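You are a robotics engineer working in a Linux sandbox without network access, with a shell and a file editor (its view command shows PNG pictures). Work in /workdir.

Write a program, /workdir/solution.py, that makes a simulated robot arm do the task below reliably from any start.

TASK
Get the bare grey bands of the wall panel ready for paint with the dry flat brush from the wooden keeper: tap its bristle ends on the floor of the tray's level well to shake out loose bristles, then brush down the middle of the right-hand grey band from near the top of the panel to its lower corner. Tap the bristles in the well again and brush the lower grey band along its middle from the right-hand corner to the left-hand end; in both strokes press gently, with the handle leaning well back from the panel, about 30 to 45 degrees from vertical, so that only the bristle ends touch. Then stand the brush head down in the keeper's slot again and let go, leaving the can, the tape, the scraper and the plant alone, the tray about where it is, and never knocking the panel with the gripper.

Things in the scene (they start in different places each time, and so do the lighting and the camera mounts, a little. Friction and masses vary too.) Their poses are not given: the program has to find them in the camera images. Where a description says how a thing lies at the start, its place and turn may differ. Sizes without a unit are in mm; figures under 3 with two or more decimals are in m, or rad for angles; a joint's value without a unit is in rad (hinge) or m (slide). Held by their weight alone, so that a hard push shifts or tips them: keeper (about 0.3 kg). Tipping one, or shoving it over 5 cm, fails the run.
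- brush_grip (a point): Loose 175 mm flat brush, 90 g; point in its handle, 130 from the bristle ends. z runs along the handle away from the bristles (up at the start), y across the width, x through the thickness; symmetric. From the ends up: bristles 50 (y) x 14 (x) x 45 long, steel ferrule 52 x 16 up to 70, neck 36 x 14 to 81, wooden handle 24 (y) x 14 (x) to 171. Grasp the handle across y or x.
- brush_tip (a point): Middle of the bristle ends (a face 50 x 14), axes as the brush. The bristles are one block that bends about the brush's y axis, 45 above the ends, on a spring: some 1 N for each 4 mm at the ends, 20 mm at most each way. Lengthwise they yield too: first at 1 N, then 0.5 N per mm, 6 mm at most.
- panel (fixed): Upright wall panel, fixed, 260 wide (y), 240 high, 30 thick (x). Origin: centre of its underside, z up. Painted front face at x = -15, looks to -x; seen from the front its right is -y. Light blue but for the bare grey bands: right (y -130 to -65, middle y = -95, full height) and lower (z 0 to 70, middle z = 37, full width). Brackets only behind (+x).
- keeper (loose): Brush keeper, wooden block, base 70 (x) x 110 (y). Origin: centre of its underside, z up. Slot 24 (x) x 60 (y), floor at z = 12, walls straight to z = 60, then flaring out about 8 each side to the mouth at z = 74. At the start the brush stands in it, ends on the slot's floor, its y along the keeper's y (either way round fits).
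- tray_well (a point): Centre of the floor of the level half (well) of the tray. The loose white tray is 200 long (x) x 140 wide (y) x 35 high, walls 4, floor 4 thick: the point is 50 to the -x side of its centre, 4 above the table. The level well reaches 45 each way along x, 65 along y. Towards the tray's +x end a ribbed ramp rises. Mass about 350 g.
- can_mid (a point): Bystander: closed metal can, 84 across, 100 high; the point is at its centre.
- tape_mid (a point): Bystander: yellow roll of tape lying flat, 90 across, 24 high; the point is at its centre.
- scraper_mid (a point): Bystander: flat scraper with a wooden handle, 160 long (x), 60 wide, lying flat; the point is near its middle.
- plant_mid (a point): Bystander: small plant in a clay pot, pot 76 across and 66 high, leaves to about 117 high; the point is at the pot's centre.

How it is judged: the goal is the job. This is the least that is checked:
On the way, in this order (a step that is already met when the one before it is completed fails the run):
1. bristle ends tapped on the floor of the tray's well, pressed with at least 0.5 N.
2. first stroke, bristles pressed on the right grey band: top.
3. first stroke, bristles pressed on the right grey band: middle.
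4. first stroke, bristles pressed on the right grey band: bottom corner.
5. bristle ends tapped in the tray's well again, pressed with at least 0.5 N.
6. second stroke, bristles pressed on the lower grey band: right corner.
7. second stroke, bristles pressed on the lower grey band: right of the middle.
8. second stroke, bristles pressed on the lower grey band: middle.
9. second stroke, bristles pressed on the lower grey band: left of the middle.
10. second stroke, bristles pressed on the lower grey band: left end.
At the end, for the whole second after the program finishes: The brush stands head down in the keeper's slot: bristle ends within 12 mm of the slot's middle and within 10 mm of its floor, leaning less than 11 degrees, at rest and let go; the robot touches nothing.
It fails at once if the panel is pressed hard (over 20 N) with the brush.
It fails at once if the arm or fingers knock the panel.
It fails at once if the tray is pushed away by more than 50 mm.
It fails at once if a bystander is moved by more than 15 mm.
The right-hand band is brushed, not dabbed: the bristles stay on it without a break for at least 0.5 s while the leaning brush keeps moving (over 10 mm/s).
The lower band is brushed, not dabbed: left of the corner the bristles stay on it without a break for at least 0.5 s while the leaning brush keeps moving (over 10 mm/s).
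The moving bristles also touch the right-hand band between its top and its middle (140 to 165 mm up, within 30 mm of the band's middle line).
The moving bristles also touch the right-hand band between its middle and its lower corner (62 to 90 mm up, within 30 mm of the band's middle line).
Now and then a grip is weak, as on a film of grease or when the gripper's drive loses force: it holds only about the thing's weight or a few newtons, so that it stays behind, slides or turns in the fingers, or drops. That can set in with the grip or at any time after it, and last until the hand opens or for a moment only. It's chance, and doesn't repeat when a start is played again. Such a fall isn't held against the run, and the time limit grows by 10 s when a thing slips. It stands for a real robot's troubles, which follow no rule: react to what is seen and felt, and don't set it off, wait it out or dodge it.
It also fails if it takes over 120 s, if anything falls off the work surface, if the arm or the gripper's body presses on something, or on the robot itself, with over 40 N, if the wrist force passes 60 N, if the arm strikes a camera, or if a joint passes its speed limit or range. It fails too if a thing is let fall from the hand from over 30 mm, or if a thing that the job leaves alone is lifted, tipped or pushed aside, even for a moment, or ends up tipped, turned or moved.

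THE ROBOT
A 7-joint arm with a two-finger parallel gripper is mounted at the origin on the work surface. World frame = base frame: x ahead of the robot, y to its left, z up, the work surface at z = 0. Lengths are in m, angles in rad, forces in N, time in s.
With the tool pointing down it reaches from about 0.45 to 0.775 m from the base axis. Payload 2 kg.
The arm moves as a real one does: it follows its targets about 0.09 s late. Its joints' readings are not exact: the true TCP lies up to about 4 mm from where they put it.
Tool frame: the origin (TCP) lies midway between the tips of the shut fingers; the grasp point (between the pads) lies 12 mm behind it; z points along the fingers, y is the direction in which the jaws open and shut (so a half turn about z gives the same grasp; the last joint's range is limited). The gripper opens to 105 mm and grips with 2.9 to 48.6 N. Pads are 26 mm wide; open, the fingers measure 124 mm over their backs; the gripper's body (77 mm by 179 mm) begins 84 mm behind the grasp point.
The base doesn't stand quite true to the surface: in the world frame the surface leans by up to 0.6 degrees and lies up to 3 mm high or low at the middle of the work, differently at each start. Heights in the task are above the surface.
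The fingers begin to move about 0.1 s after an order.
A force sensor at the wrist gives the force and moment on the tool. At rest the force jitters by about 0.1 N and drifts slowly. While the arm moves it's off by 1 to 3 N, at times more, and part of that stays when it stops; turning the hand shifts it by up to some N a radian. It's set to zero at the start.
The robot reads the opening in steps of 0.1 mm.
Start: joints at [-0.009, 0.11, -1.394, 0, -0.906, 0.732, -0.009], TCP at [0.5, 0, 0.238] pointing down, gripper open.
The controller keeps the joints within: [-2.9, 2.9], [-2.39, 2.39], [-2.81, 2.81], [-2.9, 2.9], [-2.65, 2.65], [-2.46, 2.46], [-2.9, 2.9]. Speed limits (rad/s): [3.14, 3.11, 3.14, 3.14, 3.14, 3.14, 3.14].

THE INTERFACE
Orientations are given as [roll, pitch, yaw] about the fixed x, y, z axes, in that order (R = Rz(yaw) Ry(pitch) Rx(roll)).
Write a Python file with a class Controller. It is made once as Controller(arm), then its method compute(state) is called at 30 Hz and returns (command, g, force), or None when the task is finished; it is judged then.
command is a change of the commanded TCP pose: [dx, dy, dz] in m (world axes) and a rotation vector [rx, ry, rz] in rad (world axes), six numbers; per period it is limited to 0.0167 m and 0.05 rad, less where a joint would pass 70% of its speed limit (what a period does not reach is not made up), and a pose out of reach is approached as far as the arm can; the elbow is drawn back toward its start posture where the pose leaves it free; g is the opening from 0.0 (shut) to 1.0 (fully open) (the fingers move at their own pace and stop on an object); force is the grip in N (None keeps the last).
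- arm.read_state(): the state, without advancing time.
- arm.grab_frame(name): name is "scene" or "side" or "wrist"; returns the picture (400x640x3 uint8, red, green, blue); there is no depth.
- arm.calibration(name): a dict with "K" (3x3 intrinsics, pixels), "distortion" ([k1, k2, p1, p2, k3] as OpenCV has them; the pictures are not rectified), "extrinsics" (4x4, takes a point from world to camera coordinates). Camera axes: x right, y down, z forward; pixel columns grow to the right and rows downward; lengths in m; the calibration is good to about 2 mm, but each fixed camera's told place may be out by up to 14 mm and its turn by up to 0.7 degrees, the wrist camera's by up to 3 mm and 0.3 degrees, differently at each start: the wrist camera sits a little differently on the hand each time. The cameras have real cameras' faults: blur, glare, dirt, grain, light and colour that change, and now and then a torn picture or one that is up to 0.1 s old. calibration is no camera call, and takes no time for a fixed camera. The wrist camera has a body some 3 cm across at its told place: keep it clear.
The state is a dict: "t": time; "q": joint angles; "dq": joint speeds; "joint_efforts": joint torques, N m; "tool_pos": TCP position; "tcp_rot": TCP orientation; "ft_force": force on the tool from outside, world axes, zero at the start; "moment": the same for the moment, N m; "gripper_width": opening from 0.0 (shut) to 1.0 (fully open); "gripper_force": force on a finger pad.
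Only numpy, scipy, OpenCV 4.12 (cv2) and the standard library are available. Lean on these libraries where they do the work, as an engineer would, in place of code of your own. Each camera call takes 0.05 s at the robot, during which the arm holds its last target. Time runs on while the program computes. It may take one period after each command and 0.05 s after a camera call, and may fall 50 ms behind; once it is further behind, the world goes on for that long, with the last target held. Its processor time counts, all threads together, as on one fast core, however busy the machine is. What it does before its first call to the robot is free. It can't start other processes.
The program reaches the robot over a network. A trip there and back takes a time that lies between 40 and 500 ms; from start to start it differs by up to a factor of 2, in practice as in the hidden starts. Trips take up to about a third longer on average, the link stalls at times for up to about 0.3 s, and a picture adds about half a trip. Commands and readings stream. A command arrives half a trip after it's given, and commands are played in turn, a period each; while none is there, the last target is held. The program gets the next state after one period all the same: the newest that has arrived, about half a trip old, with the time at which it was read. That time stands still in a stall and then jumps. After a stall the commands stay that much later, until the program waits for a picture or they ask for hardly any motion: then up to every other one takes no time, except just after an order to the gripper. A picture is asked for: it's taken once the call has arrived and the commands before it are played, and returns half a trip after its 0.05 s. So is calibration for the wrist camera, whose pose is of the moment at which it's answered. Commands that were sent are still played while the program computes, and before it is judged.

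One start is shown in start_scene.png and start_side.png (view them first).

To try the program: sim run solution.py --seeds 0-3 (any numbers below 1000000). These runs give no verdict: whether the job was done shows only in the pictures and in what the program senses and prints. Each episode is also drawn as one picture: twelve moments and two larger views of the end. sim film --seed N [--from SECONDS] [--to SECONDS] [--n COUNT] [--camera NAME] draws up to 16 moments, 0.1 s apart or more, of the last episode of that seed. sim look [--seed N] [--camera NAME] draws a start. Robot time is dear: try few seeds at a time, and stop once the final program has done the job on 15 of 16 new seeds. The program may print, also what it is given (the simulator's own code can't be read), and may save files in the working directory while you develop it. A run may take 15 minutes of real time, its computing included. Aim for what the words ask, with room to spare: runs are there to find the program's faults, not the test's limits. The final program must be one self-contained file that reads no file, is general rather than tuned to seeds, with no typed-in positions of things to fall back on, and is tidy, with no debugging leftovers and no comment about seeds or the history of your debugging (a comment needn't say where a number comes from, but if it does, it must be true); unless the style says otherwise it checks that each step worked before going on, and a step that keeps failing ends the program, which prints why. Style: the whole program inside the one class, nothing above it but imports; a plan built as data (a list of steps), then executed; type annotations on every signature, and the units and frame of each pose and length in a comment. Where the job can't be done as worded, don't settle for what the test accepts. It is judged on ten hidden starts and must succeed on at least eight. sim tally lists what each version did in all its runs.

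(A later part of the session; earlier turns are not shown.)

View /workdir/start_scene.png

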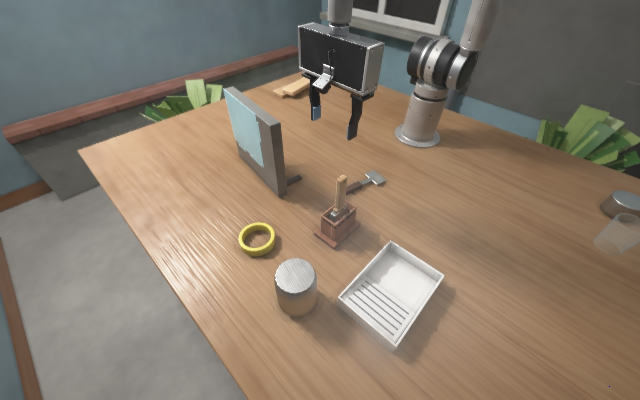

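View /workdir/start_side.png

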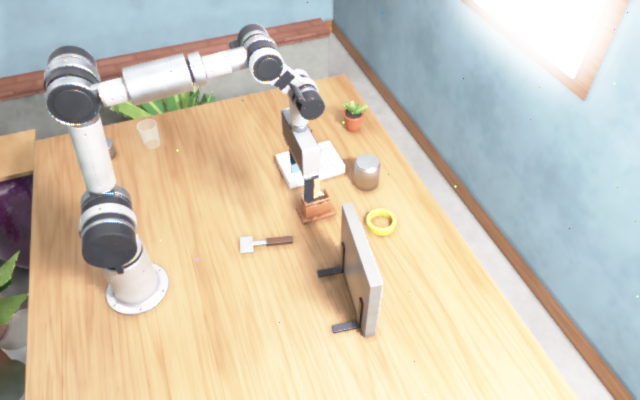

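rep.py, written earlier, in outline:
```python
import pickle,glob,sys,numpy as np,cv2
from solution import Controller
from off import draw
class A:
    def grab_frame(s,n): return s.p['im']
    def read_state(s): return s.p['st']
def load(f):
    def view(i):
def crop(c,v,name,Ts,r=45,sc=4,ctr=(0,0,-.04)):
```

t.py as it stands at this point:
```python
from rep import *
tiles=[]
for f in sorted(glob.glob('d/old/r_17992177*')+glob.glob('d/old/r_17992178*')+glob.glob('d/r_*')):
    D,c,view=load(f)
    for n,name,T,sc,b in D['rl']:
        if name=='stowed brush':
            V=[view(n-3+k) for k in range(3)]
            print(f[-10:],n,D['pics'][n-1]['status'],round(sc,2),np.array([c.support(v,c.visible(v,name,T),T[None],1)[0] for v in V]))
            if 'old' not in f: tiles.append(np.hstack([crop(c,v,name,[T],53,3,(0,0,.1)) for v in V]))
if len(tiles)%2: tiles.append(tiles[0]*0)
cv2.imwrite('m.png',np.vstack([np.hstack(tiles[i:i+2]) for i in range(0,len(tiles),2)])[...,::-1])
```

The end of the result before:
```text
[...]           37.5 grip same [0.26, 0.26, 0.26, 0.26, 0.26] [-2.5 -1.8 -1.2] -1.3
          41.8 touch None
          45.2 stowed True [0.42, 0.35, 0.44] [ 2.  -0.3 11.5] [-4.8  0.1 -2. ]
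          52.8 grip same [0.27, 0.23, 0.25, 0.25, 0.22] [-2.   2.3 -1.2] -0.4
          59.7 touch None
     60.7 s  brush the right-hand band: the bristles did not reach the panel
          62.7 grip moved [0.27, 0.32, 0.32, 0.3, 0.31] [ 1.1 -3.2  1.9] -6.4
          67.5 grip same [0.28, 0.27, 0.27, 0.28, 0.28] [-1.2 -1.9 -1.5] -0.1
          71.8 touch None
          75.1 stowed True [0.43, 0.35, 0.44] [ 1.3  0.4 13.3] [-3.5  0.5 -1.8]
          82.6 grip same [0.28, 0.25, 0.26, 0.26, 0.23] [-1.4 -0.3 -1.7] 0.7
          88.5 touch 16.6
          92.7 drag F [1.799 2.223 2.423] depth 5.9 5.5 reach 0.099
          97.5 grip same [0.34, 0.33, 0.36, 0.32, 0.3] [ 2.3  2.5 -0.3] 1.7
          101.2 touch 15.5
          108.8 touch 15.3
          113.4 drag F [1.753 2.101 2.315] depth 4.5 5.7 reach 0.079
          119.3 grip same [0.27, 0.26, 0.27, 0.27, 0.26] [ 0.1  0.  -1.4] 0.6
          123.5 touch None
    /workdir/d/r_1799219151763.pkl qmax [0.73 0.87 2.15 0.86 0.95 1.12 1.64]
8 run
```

```bash
cd /workdir; cat > t.py <<'E'
from rep import *
rows=[]
for f in ('d/r_1799218941151.pkl','d/r_1799218941591.pkl'):
    D,c,view=load(f); P=D['pics'][5]['poses']; row=[]
    for k in ('right','left'):
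        v=c.first_views[k]; im=cv2.resize(v['picture'],None,fx=1.5,fy=1.5,interpolation=cv2.INTER_CUBIC)
        for n,s in(('panel','panel'),('tray','tray'),('keeper','full keeper')): draw(c,v,s,P[n],im,sc=1.5)
        row.append(im)
    rows.append(np.hstack(row))
cv2.imwrite('m.png',np.vstack(rows)[...,::-1])
D=pickle.load(open('d/r_1799219151763.pkl','rb'))
for l in D['log'][::5]:
    if l['phase'] in('touch1','touch2','touch4'): print(l['phase'],round(l['t'],1),l['tool_pos']*1e3,l['ft_force'],l['moment'],round(l['gripper_force'],1),round(l['gripper_width']*105,1))
E
python3 t.py
```

View /workdir/m.png

```text
touch1 20.3 [560.259  48.82  137.107] [-0.106  0.392 -0.643] [-0.292  0.515  0.009] 12.0 23.8
touch1 20.5 [560.301  48.887 137.163] [-0.209  0.459 -0.711] [-0.285  0.511  0.007] 12.0 23.8
touch1 20.6 [560.591  49.194 137.501] [-0.185  0.558 -0.534] [-0.278  0.538  0.023] 12.0 23.8
touch1 20.8 [562.257  48.61  137.546] [-0.184 -0.007 -0.299] [-0.277  0.5    0.001] 12.0 23.8
touch1 21.0 [561.14   49.144 133.569] [-0.433  0.313 -0.524] [-0.298  0.528  0.014] 12.0 23.8
touch1 21.1 [560.997  49.173 133.031] [-0.224  0.404 -0.376] [-0.298  0.517  0.01 ] 12.0 23.8
touch1 21.3 [561.27   49.007 132.274] [-0.548  0.299 -0.034] [-0.288  0.504  0.008] 12.0 23.8
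touch1 21.5 [560.852  48.759 129.214] [-0.527  0.615 -0.593] [-0.292  0.518  0.006] 12.0 23.8
touch1 21.6 [560.822  48.816 128.393] [-0.239  0.736 -0.471] [-0.281  0.521  0.011] 12.0 23.8
touch1 21.8 [561.009  48.866 126.909] [ 0.192  0.798 -0.644] [-0.278  0.523  0.017] 12.0 23.8
touch1 21.9 [560.803  49.081 124.321] [-0.26   0.248 -0.825] [-0.299  0.523  0.009] 12.0 23.8
touch1 22.1 [560.869  49.108 123.795] [-0.512  0.544 -0.532] [-0.293  0.53   0.01 ] 12.0 23.8
touch2 26.8 [ 601.46  -293.607  300.559] [ 0.12   0.107 -1.167] [ 0.001 -0.002  0.004] 45.0 23.7
touch2 27.0 [ 601.443 -293.604  300.563] [-0.024  0.1   -0.857] [ 0.011  0.015 -0.012] 45.0 23.7
touch2 27.1 [ 601.422 -293.592  300.527] [ 0.198  0.144 -0.358] [ 0.003 -0.006  0.006] 45.0 23.7
touch2 27.3 [ 599.39  -293.034  297.756] [ 0.036  0.292 -0.97 ] [0.044 0.013 0.005] 45.0 23.7
touch2 27.5 [ 596.749 -293.11   298.96 ] [-0.095  0.499 -0.744] [ 0.021  0.016 -0.003] 45.0 23.7
touch2 27.6 [ 596.42  -293.252  299.44 ] [-0.063  0.227 -0.884] [ 0.008  0.003 -0.006] 45.0 23.7
touch2 27.8 [ 593.854 -292.816  299.209] [ 0.118  0.38  -0.814] [ 0.01   0.012 -0.001] 45.0 23.7
touch2 28.0 [ 591.601 -292.568  299.657] [ 0.002  0.46  -0.731] [0.013 0.02  0.001] 45.0 23.7
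touch2 28.1 [ 591.58  -292.595  299.46 ] [ 0.036  0.115 -0.978] [ 0.008 -0.003  0.   ] 45.0 23.7
touch2 28.3 [ 589.657 -292.177  299.199] [ 0.064 -0.012 -1.115] [0.003 0.005 0.005] 45.0 23.7
touch2 28.5 [ 586.727 -292.079  299.641] [-0.403 -0.089 -1.097] [0.011 0.024 0.   ] 45.0 23.7
touch2 28.6 [ 586.425 -291.988  299.471] [ 0.295 -0.06  -0.75 ] [-0.001 -0.001 -0.003] 45.0 23.7
touch2 28.8 [ 584.474 -291.617  299.254] [-0.426  0.052 -0.853] [ 0.003  0.009 -0.001] 45.0 23.7
touch2 28.9 [ 581.773 -291.5    299.612] [-0.38   0.045 -0.891] [0.014 0.033 0.004] 45.0 23.7
touch2 29.1 [ 580.577 -291.323  299.33 ] [-0.299 -0.006 -1.087] [0.005 0.011 0.002] 45.0 23.7
touch2 29.3 [ 578.915 -291.091  299.417] [ 0.139  0.156 -0.261] [0.006 0.015 0.003] 45.0 23.7
touch2 29.4 [ 577.111 -290.367  299.543] [ 0.226 -0.139 -0.999] [0.002 0.018 0.001] 45.0 23.7
touch2 29.6 [ 575.314 -290.152  299.392] [ 0.147  0.104 -0.972] [ 0.015  0.014 -0.002] 45.0 23.7
touch2 29.8 [ 573.728 -289.989  299.438] [-0.052  0.029 -0.599] [ 0.013  0.017 -0.   ] 45.0 23.7
touch4 56.7 [ 601.739 -293.805  300.04 ] [-0.176  0.126 -0.851] [ 0.004  0.012 -0.001] 45.0 23.7
touch4 56.8 [ 601.552 -293.71   299.691] [-0.315  0.075 -0.943] [0.006 0.018 0.   ] 45.0 23.7
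touch4 57.0 [ 600.946 -293.405  298.977] [ 0.083  0.271 -0.687] [0.019 0.023 0.002] 45.0 23.7
touch4 57.2 [ 599.217 -292.668  299.013] [ 0.113  0.256 -1.081] [0.013 0.013 0.003] 45.0 23.7
touch4 57.4 [ 596.628 -292.857  299.68 ] [-0.12   0.101 -0.832] [0.001 0.004 0.   ] 45.0 23.7
touch4 57.5 [ 595.687 -292.782  299.376] [-0.249  0.405 -1.107] [ 0.01   0.007 -0.003] 45.0 23.7
touch4 57.7 [ 593.029 -292.424  299.411] [-0.079 -0.139 -0.984] [ 0.004  0.017 -0.002] 45.0 23.7
touch4 57.8 [ 591.781 -292.267  299.564] [-0.239  0.186 -0.705] [ 0.007  0.013 -0.009] 45.0 23.7
touch4 58.0 [ 589.952 -292.06   299.329] [-0.417  0.04  -0.817] [ 0.01   0.01  -0.006] 45.0 23.7
touch4 58.2 [ 588.117 -291.822  299.408] [ 0.083  0.056 -1.012] [ 0.001  0.017 -0.   ] 45.0 23.7
touch4 58.4 [ 586.379 -291.415  299.448] [ 0.385  0.238 -0.671] [0.007 0.001 0.003] 45.0 23.7
touch4 58.5 [ 584.463 -290.993  299.409] [-0.347  0.151 -0.895] [0.002 0.015 0.004] 45.0 23.7
touch4 58.7 [ 583.12  -290.86   299.503] [-0.324 -0.082 -1.045] [-0.004  0.017  0.001] 45.0 23.7
touch4 58.9 [ 581.273 -290.637  299.395] [-0.081  0.041 -1.211] [0.004 0.012 0.001] 45.0 23.7
touch4 59.0 [ 579.428 -290.41   299.486] [-0.055  0.199 -1.098] [0.007 0.011 0.003] 45.0 23.7
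touch4 59.2 [ 578.001 -290.267  299.45 ] [ 0.24   0.395 -0.972] [ 0.008  0.004 -0.006] 45.0 23.7
touch4 59.4 [ 575.819 -289.98   299.431] [-0.055  0.503 -1.143] [0.015 0.003 0.   ] 45.0 23.7
touch4 59.5 [ 574.312 -289.816  299.505] [-0.267  0.351 -1.12 ] [ 0.01   0.024 -0.008] 45.0 23.7
touch4 59.6 [ 573.869 -289.763  299.538] [-0.238  0.023 -0.952] [ 0.002  0.016 -0.004] 45.0 23.7
```

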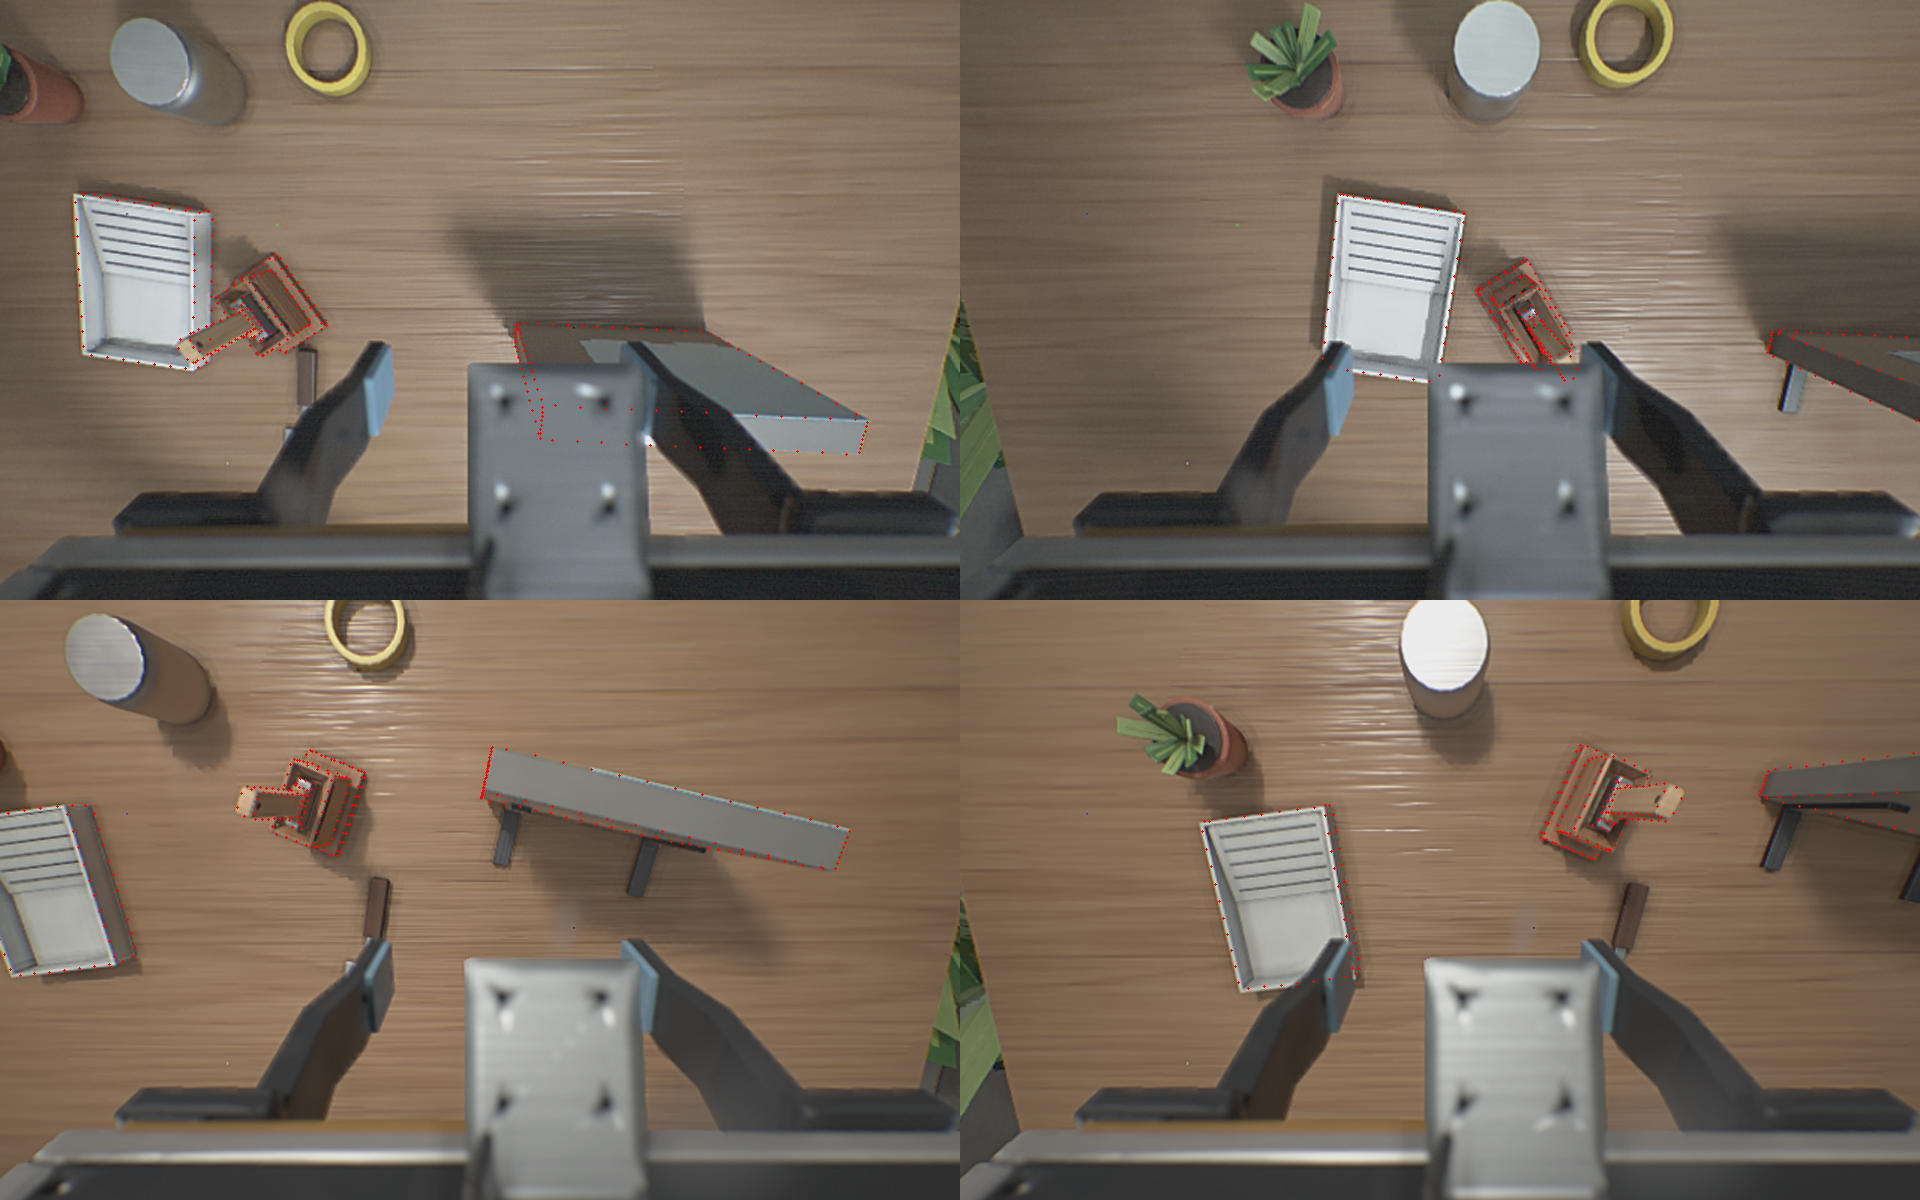

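```bash
cd /workdir; cat > t.py <<'E'
from rep import *
for f in sorted(glob.glob('d/r_*')):
    D=pickle.load(open(f,'rb')); o=[];p=None
    for l in D['log']:
        g=round(l['gripper_force']/5)
        if l['status'] in('held','awry','slipped') and g!=p: o.append((round(l['t'],1),round(l['gripper_force'])))
        p=g
    print(f,o)
grips(['d/r_1799219151763.pkl'])
E
sed -i 's/V=\[view(i+k) for k in range(3)\]; b=max(\[r for r in D\[.rl.\] if r\[0\]==i+3\]/V=[view(i+k) for k in range(2)]; b=max([r for r in D["rl"] if r[0]==i+2]/; s/in(.held.,.slipped.)/in("held","slipped","awry")/; s/if len(tiles)%2: tiles.append(tiles\[0\]\*0)/while len(tiles)%3: tiles.append(tiles[0]*0)/; s/tiles\[i:i+2\]) for i in range(0,len(tiles),2)/tiles[i:i+3]) for i in range(0,len(tiles),3)/' rep.py; python3 t.py
```

View /workdir/m.png

```text
d/r_1799218941151.pkl []
d/r_1799218941591.pkl [(11.7, 28), (11.8, 23), (11.8, 22), (24.3, 45)]
d/r_1799218951426.pkl []
d/r_1799218965333.pkl []
d/r_1799219047032.pkl []
d/r_1799219047111.pkl []
d/r_1799219048560.pkl []
d/r_1799219151763.pkl [(12.8, 12), (24.8, 45), (54.5, 45)]
```

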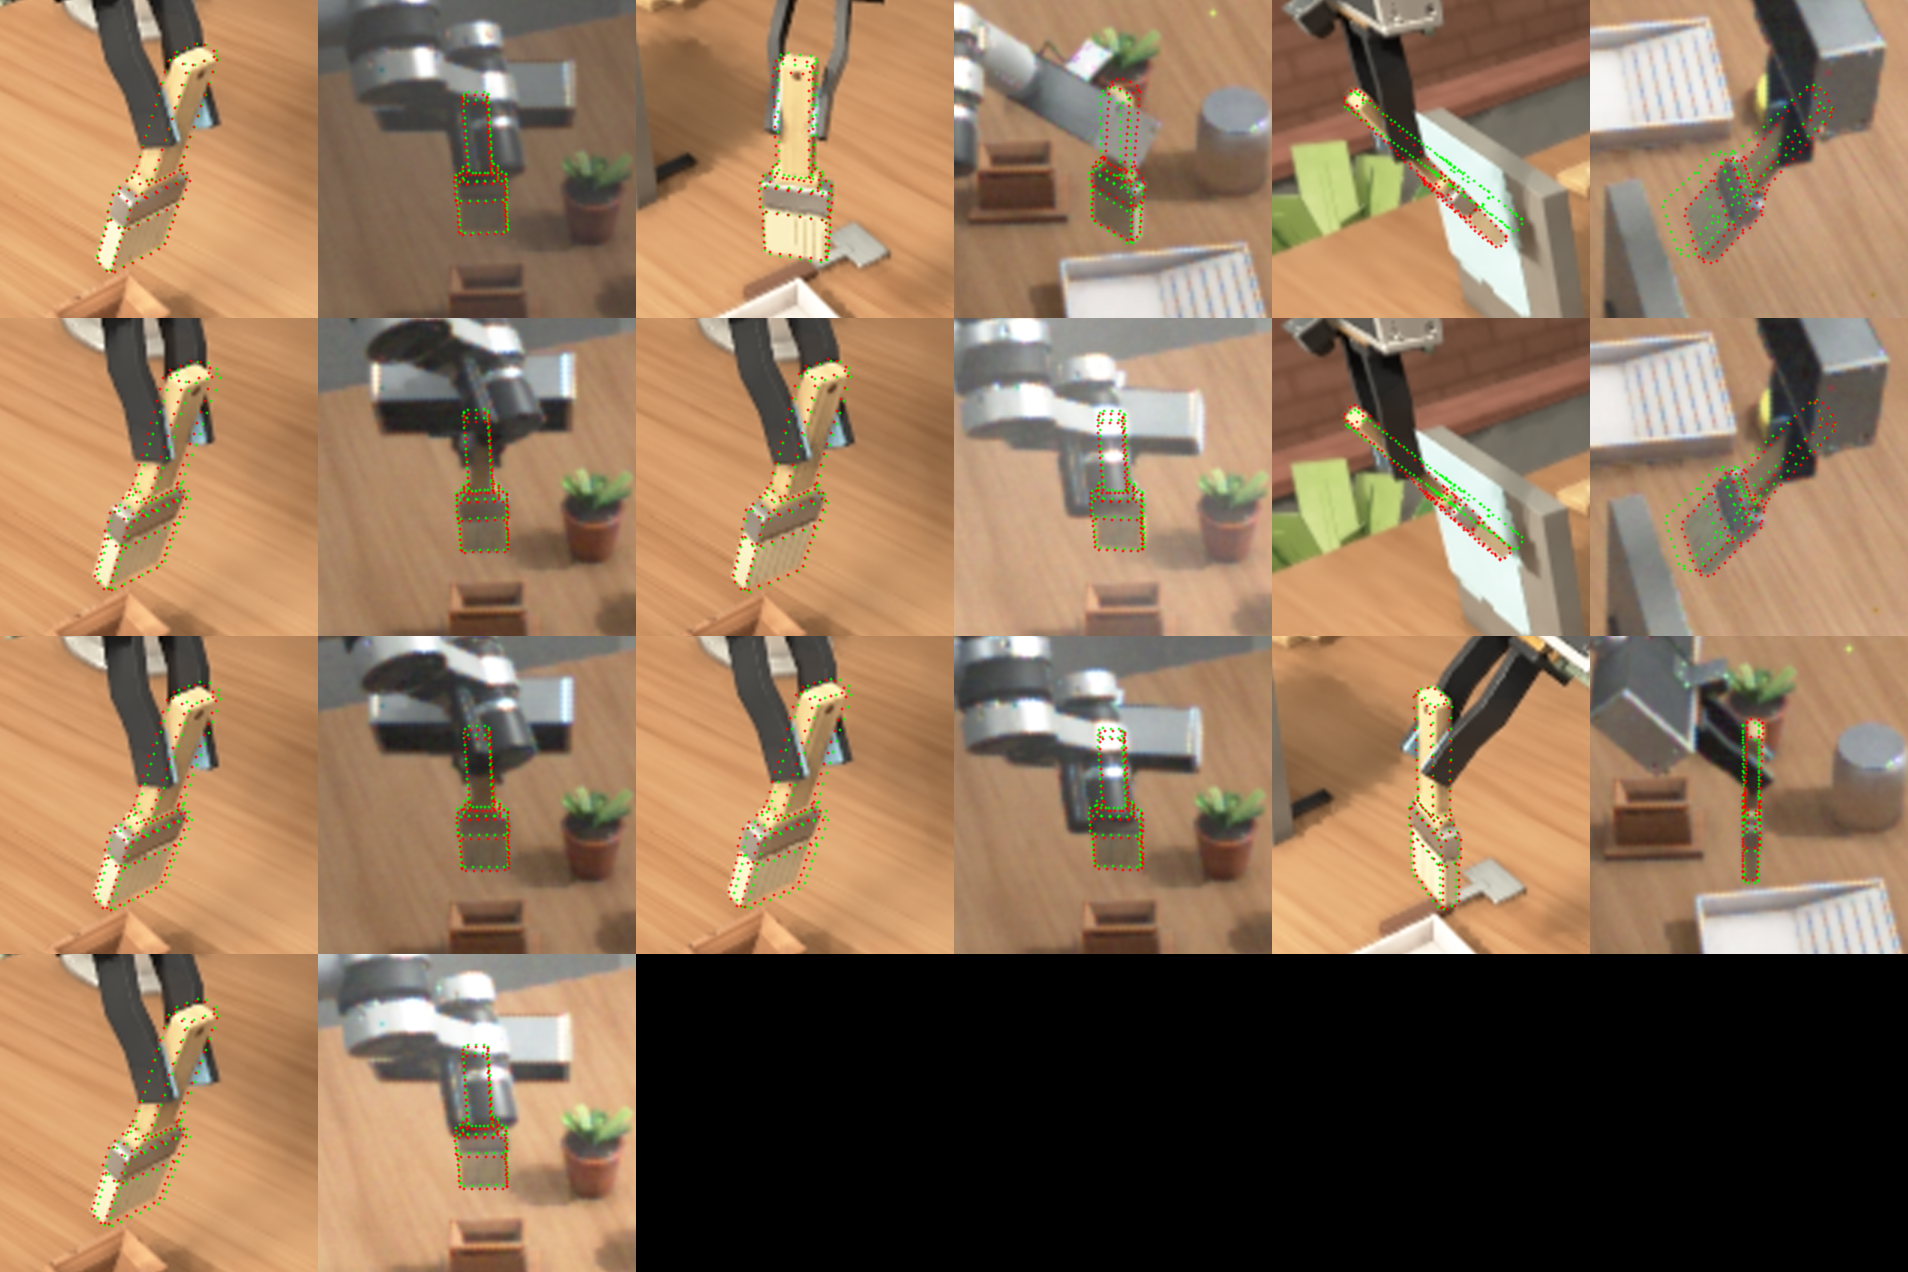

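```bash
cd /workdir; cat > t.py <<'E'
from rep import *
for f,ws in (('d/r_1799219151763.pkl',[(12,13.2),(24.2,25.2),(49.5,50.6),(54,55)]),('d/r_1799218941591.pkl',[(11.2,12),(23.8,24.6)])):
    D=pickle.load(open(f,'rb'));c=Controller(None)
    for a,b in ws:
        for l in D['log'][::2]:
            c.state=l
            if a<l['t']<b: print(round(l['t'],2),l['status'],round(l['gripper_force'],1),round(l['gripper_width']*105,1),np.degrees(c.place(c.tcp()@c.DOWN)[3:]).round(0),l['ft_force'].round(1))
        print()
import collections
for f in sorted(glob.glob('d/old/r_*')+glob.glob('d/r_*')):
    D=pickle.load(open(f,'rb')); print(f,collections.Counter(round(l['gripper_force']) for l in D['log'] if l['status']=='held').most_common(3))
E
python3 t.py
```

```text
12.02 stowed 0.0 60.0 [ 73.  -0. -41.] [-0.4  0.8  0.3]
12.11 stowed 0.0 60.0 [ 73.  -0. -41.] [-0.3  0.7  0.2]
12.16 stowed 0.0 60.0 [ 72.  -0. -41.] [-0.3  0.5  0.3]
12.22 stowed 0.0 57.2 [ 72.  -0. -41.] [-0.4  0.4  0.2]
12.3 stowed 0.0 45.3 [ 72.  -0. -41.] [-0.5  0.6  0.2]
12.34 stowed 0.0 38.4 [ 72.  -0. -41.] [-0.5  0.5  0.2]
12.41 stowed 0.1 27.0 [ 72.  -0. -41.] [-1.1  0.6  0.5]
12.51 stowed 44.9 23.7 [ 72.  -0. -41.] [-0.6  0.6  0.6]
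12.54 stowed 44.9 23.7 [ 72.  -0. -41.] [-0.5  0.6  0.5]
12.6 stowed 44.9 23.7 [ 72.  -0. -41.] [-0.2  0.6  0.3]
12.65 stowed 15.5 23.8 [ 72.  -0. -41.] [-0.3  0.4  0.2]
12.78 held 12.0 23.8 [ 73.  -0. -41.] [-0.2  0.6  0.3]
12.82 held 12.0 23.8 [ 73.  -0. -41.] [-0.2  0.5  0.4]
12.89 held 12.0 23.8 [ 73.  -0. -41.] [-0.   0.8  0.6]
12.98 held 12.0 23.8 [ 73.   0. -41.] [-0.2  0.6  0.7]
13.04 held 12.0 23.8 [ 73.   0. -41.] [-0.2  0.6  0.8]
13.11 held 12.0 23.8 [ 73.   0. -41.] [0.2 0.6 0.7]
13.18 held 12.0 23.8 [ 73.   0. -41.] [0.1 0.3 0.8]

24.26 held 12.0 23.8 [ 28.   0. -39.] [0.5 2.2 0.2]
24.32 held 12.0 23.8 [ 26.   0. -37.] [-0.9  1.2 -0.2]
24.39 held 12.0 23.8 [ 25.  -0. -35.] [-0.5  1.3  1.1]
24.47 held 12.0 23.8 [ 22.  -0. -33.] [0.5 0.5 0.4]
24.52 held 12.0 23.8 [ 21.  -0. -31.] [ 0.5  0.7 -0.6]
24.58 held 12.0 23.8 [ 19.  -0. -29.] [0.2 0.  0.5]
24.61 held 12.0 23.8 [ 18.  -0. -28.] [-0.4  0.2 -0.1]
24.71 held 12.0 23.8 [ 15.  -0. -25.] [-0.2 -1.1 -0.8]
24.76 held 12.0 23.8 [ 14.  -0. -24.] [ 0.7  0.4 -0.7]
24.82 held 45.0 23.7 [ 12.  -0. -22.] [ 0.3  0.2 -0.4]
24.93 held 45.0 23.7 [  9.  -0. -18.] [-0.7  0.8 -1.2]
25.0 held 45.0 23.7 [  7.  -0. -16.] [ 0.1  1.3 -0.9]
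25.05 held 45.0 23.7 [  5.  -0. -15.] [-0.2  1.6 -0.3]
25.12 held 45.0 23.7 [  3.  -0. -13.] [-0.4  0.3  0.4]
25.14 held 45.0 23.7 [  2.  -0. -12.] [ 0.6  0.4 -1.2]

49.52 stowed 0.3 27.0 [ 68.   0. -43.] [-0.4  0.6  0.2]
49.65 stowed 45.0 23.8 [ 68.   0. -43.] [-0.3  0.9  0.7]
49.72 stowed 34.3 23.7 [ 68.   0. -43.] [-0.4  1.2  0.3]
49.78 stowed 19.2 23.8 [ 68.   0. -43.] [-0.6  0.7  0.3]
49.83 stowed 18.6 23.8 [ 68.   0. -43.] [-0.7  0.8  0.4]
49.9 held 18.5 23.8 [ 68.   0. -43.] [-0.6  0.7  0.4]
49.97 held 18.5 23.8 [ 68.   0. -43.] [-0.6  0.9  0.4]
50.03 held 18.5 23.8 [ 68.   0. -43.] [-0.5  0.8  0.4]
50.12 held 18.5 23.8 [ 68.   0. -43.] [-0.5  0.7  0.3]
50.15 held 18.5 23.8 [ 68.   0. -43.] [-0.6  0.7  0.5]
50.18 held 18.5 23.8 [ 68.   0. -43.] [-0.4  0.7  0.4]
50.31 held 18.5 23.8 [ 68.   0. -43.] [-0.3  0.6  0.3]
50.37 held 18.5 23.8 [ 68.   0. -43.] [-0.4  0.9  0.9]
50.45 held 18.5 23.8 [ 68.   0. -43.] [-1.1  0.9 -1.4]
50.51 held 18.5 23.8 [ 67.   1. -43.] [-0.3  1.4 -1.2]
50.58 held 18.5 23.8 [ 67.   1. -43.] [-0.4  0.1 -1.5]

54.08 held 18.5 23.8 [ 39.   0. -27.] [1.1 0.1 0.7]
54.14 held 18.5 23.8 [ 37.   0. -26.] [ 0.3  0.4 -0.8]
54.2 held 18.5 23.8 [ 34.   0. -24.] [ 0.9  0.  -0. ]
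54.23 held 18.5 23.8 [ 32.   0. -23.] [ 0.6  0.6 -1.5]
54.29 held 18.5 23.8 [ 30.   0. -22.] [-0.6  0.9 -0.4]
54.41 held 18.5 23.8 [ 24.   0. -19.] [ 0.4  1.7 -1.3]
54.48 held 18.5 23.8 [ 21.   0. -17.] [ 0.4  0.5 -0.1]
54.5 held 45.0 23.7 [ 20.   0. -17.] [ 0.8  1.3 -1.4]
54.56 held 45.0 23.7 [ 17.   0. -15.] [ 0.2  1.4 -0.3]
54.67 held 45.0 23.7 [ 12.   0. -12.] [-0.  -0.8  0.5]
54.74 held 45.0 23.7 [  9.   0. -11.] [0.  0.1 1.4]
54.83 held 45.0 23.7 [ 6.  0. -9.] [-0.7  2.9 -1.6]
54.86 held 45.0 23.7 [ 5.  0. -8.] [-1.4  4.  -2.3]
54.92 held 45.0 23.7 [ 2.  0. -6.] [-0.5  1.1  0.6]

11.26 stowed 44.8 23.7 [ 68.  -0. -41.] [-0.3  0.4  0.1]
11.32 stowed 44.8 23.7 [ 68.  -0. -41.] [-0.   0.6  0.1]
11.4 stowed 44.8 23.7 [ 68.  -0. -41.] [0.1 0.5 0.2]
11.47 stowed 44.8 23.7 [ 68.  -0. -41.] [0.1 0.6 0.2]
11.54 held 44.8 23.7 [ 68.  -0. -41.] [0.4 0.6 0.1]
11.6 held 44.8 23.7 [ 68.   0. -41.] [0.2 0.7 0.4]
11.68 held 44.8 23.7 [ 68.   0. -41.] [0.3 0.4 0.1]
11.73 held 28.2 23.8 [ 68.   0. -41.] [ 0.1  0.2 -0.1]
11.8 held 22.4 23.8 [ 68.   0. -41.] [0.3 0.3 0.1]
11.87 held 22.1 23.8 [ 68.   0. -41.] [ 0.   0.3 -0.2]
11.94 held 22.0 23.8 [ 68.   0. -41.] [-0.2  0.4 -0.7]
11.99 held 22.0 23.8 [ 68.   0. -41.] [-0.3  0.5 -1. ]

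23.83 held 22.0 23.8 [-11.  -0. -25.] [-0.2  0.5 -0.7]
23.91 held 22.0 23.8 [-11.  -0. -24.] [ 0.9 -0.4 -0.2]
23.98 held 22.0 23.8 [-11.  -0. -23.] [ 0.4 -0.5 -0.2]
24.04 held 22.0 23.8 [-11.  -0. -22.] [ 0.8 -0.2 -0.8]
24.1 held 22.0 23.8 [-11.  -0. -21.] [-0.2  0.2 -0.4]
24.18 held 22.0 23.8 [-11.  -0. -19.] [ 0.8  0.2 -0. ]
24.25 held 22.0 23.8 [-11.  -0. -18.] [ 0.3  0.3 -0.6]
24.31 held 45.0 23.7 [-11.  -0. -17.] [0.4 1.2 0.5]
24.38 held 45.0 23.7 [-11.  -0. -16.] [-0.7 -0.2 -0.4]
24.44 held 45.0 23.7 [-11.  -0. -15.] [ 1.  -0.4 -0.3]
24.47 held 45.0 23.7 [-11.  -0. -14.] [ 1.3 -0.2 -0.6]
24.56 held 45.0 23.7 [-12.  -0. -12.] [ 0.2  0.5 -0.1]

d/old/r_1799217409886.pkl [(45, 1135)]
d/old/r_1799217414654.pkl [(45, 1074)]
d/old/r_1799217427342.pkl [(45, 1302)]
d/old/r_1799217436468.pkl [(45, 1318)]
d/old/r_1799217793308.pkl [(45, 77), (0, 2)]
d/old/r_1799217809566.pkl [(45, 434), (0, 2)]
d/old/r_1799217824490.pkl [(45, 786)]
d/old/r_1799217858438.pkl [(45, 1568), (6, 4), (7, 3)]
d/old/r_1799218508936.pkl [(45, 353), (0, 2)]
d/old/r_1799218596535.pkl [(44, 874), (45, 812), (12, 1)]
d/old/r_1799218606512.pkl [(45, 1658), (0, 1)]
d/old/r_1799218614599.pkl [(45, 1524), (0, 2)]
d/r_1799218941151.pkl [(45, 1287)]
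d/r_1799218941591.pkl [(45, 1192), (22, 310), (28, 1)]
d/r_1799218951426.pkl [(45, 1545)]
d/r_1799218965333.pkl [(45, 1531)]
d/r_1799219047032.pkl [(45, 1501)]
d/r_1799219047111.pkl [(45, 1324)]
d/r_1799219048560.pkl [(45, 1378)]
d/r_1799219151763.pkl [(45, 1505), (12, 278), (18, 103)]
```

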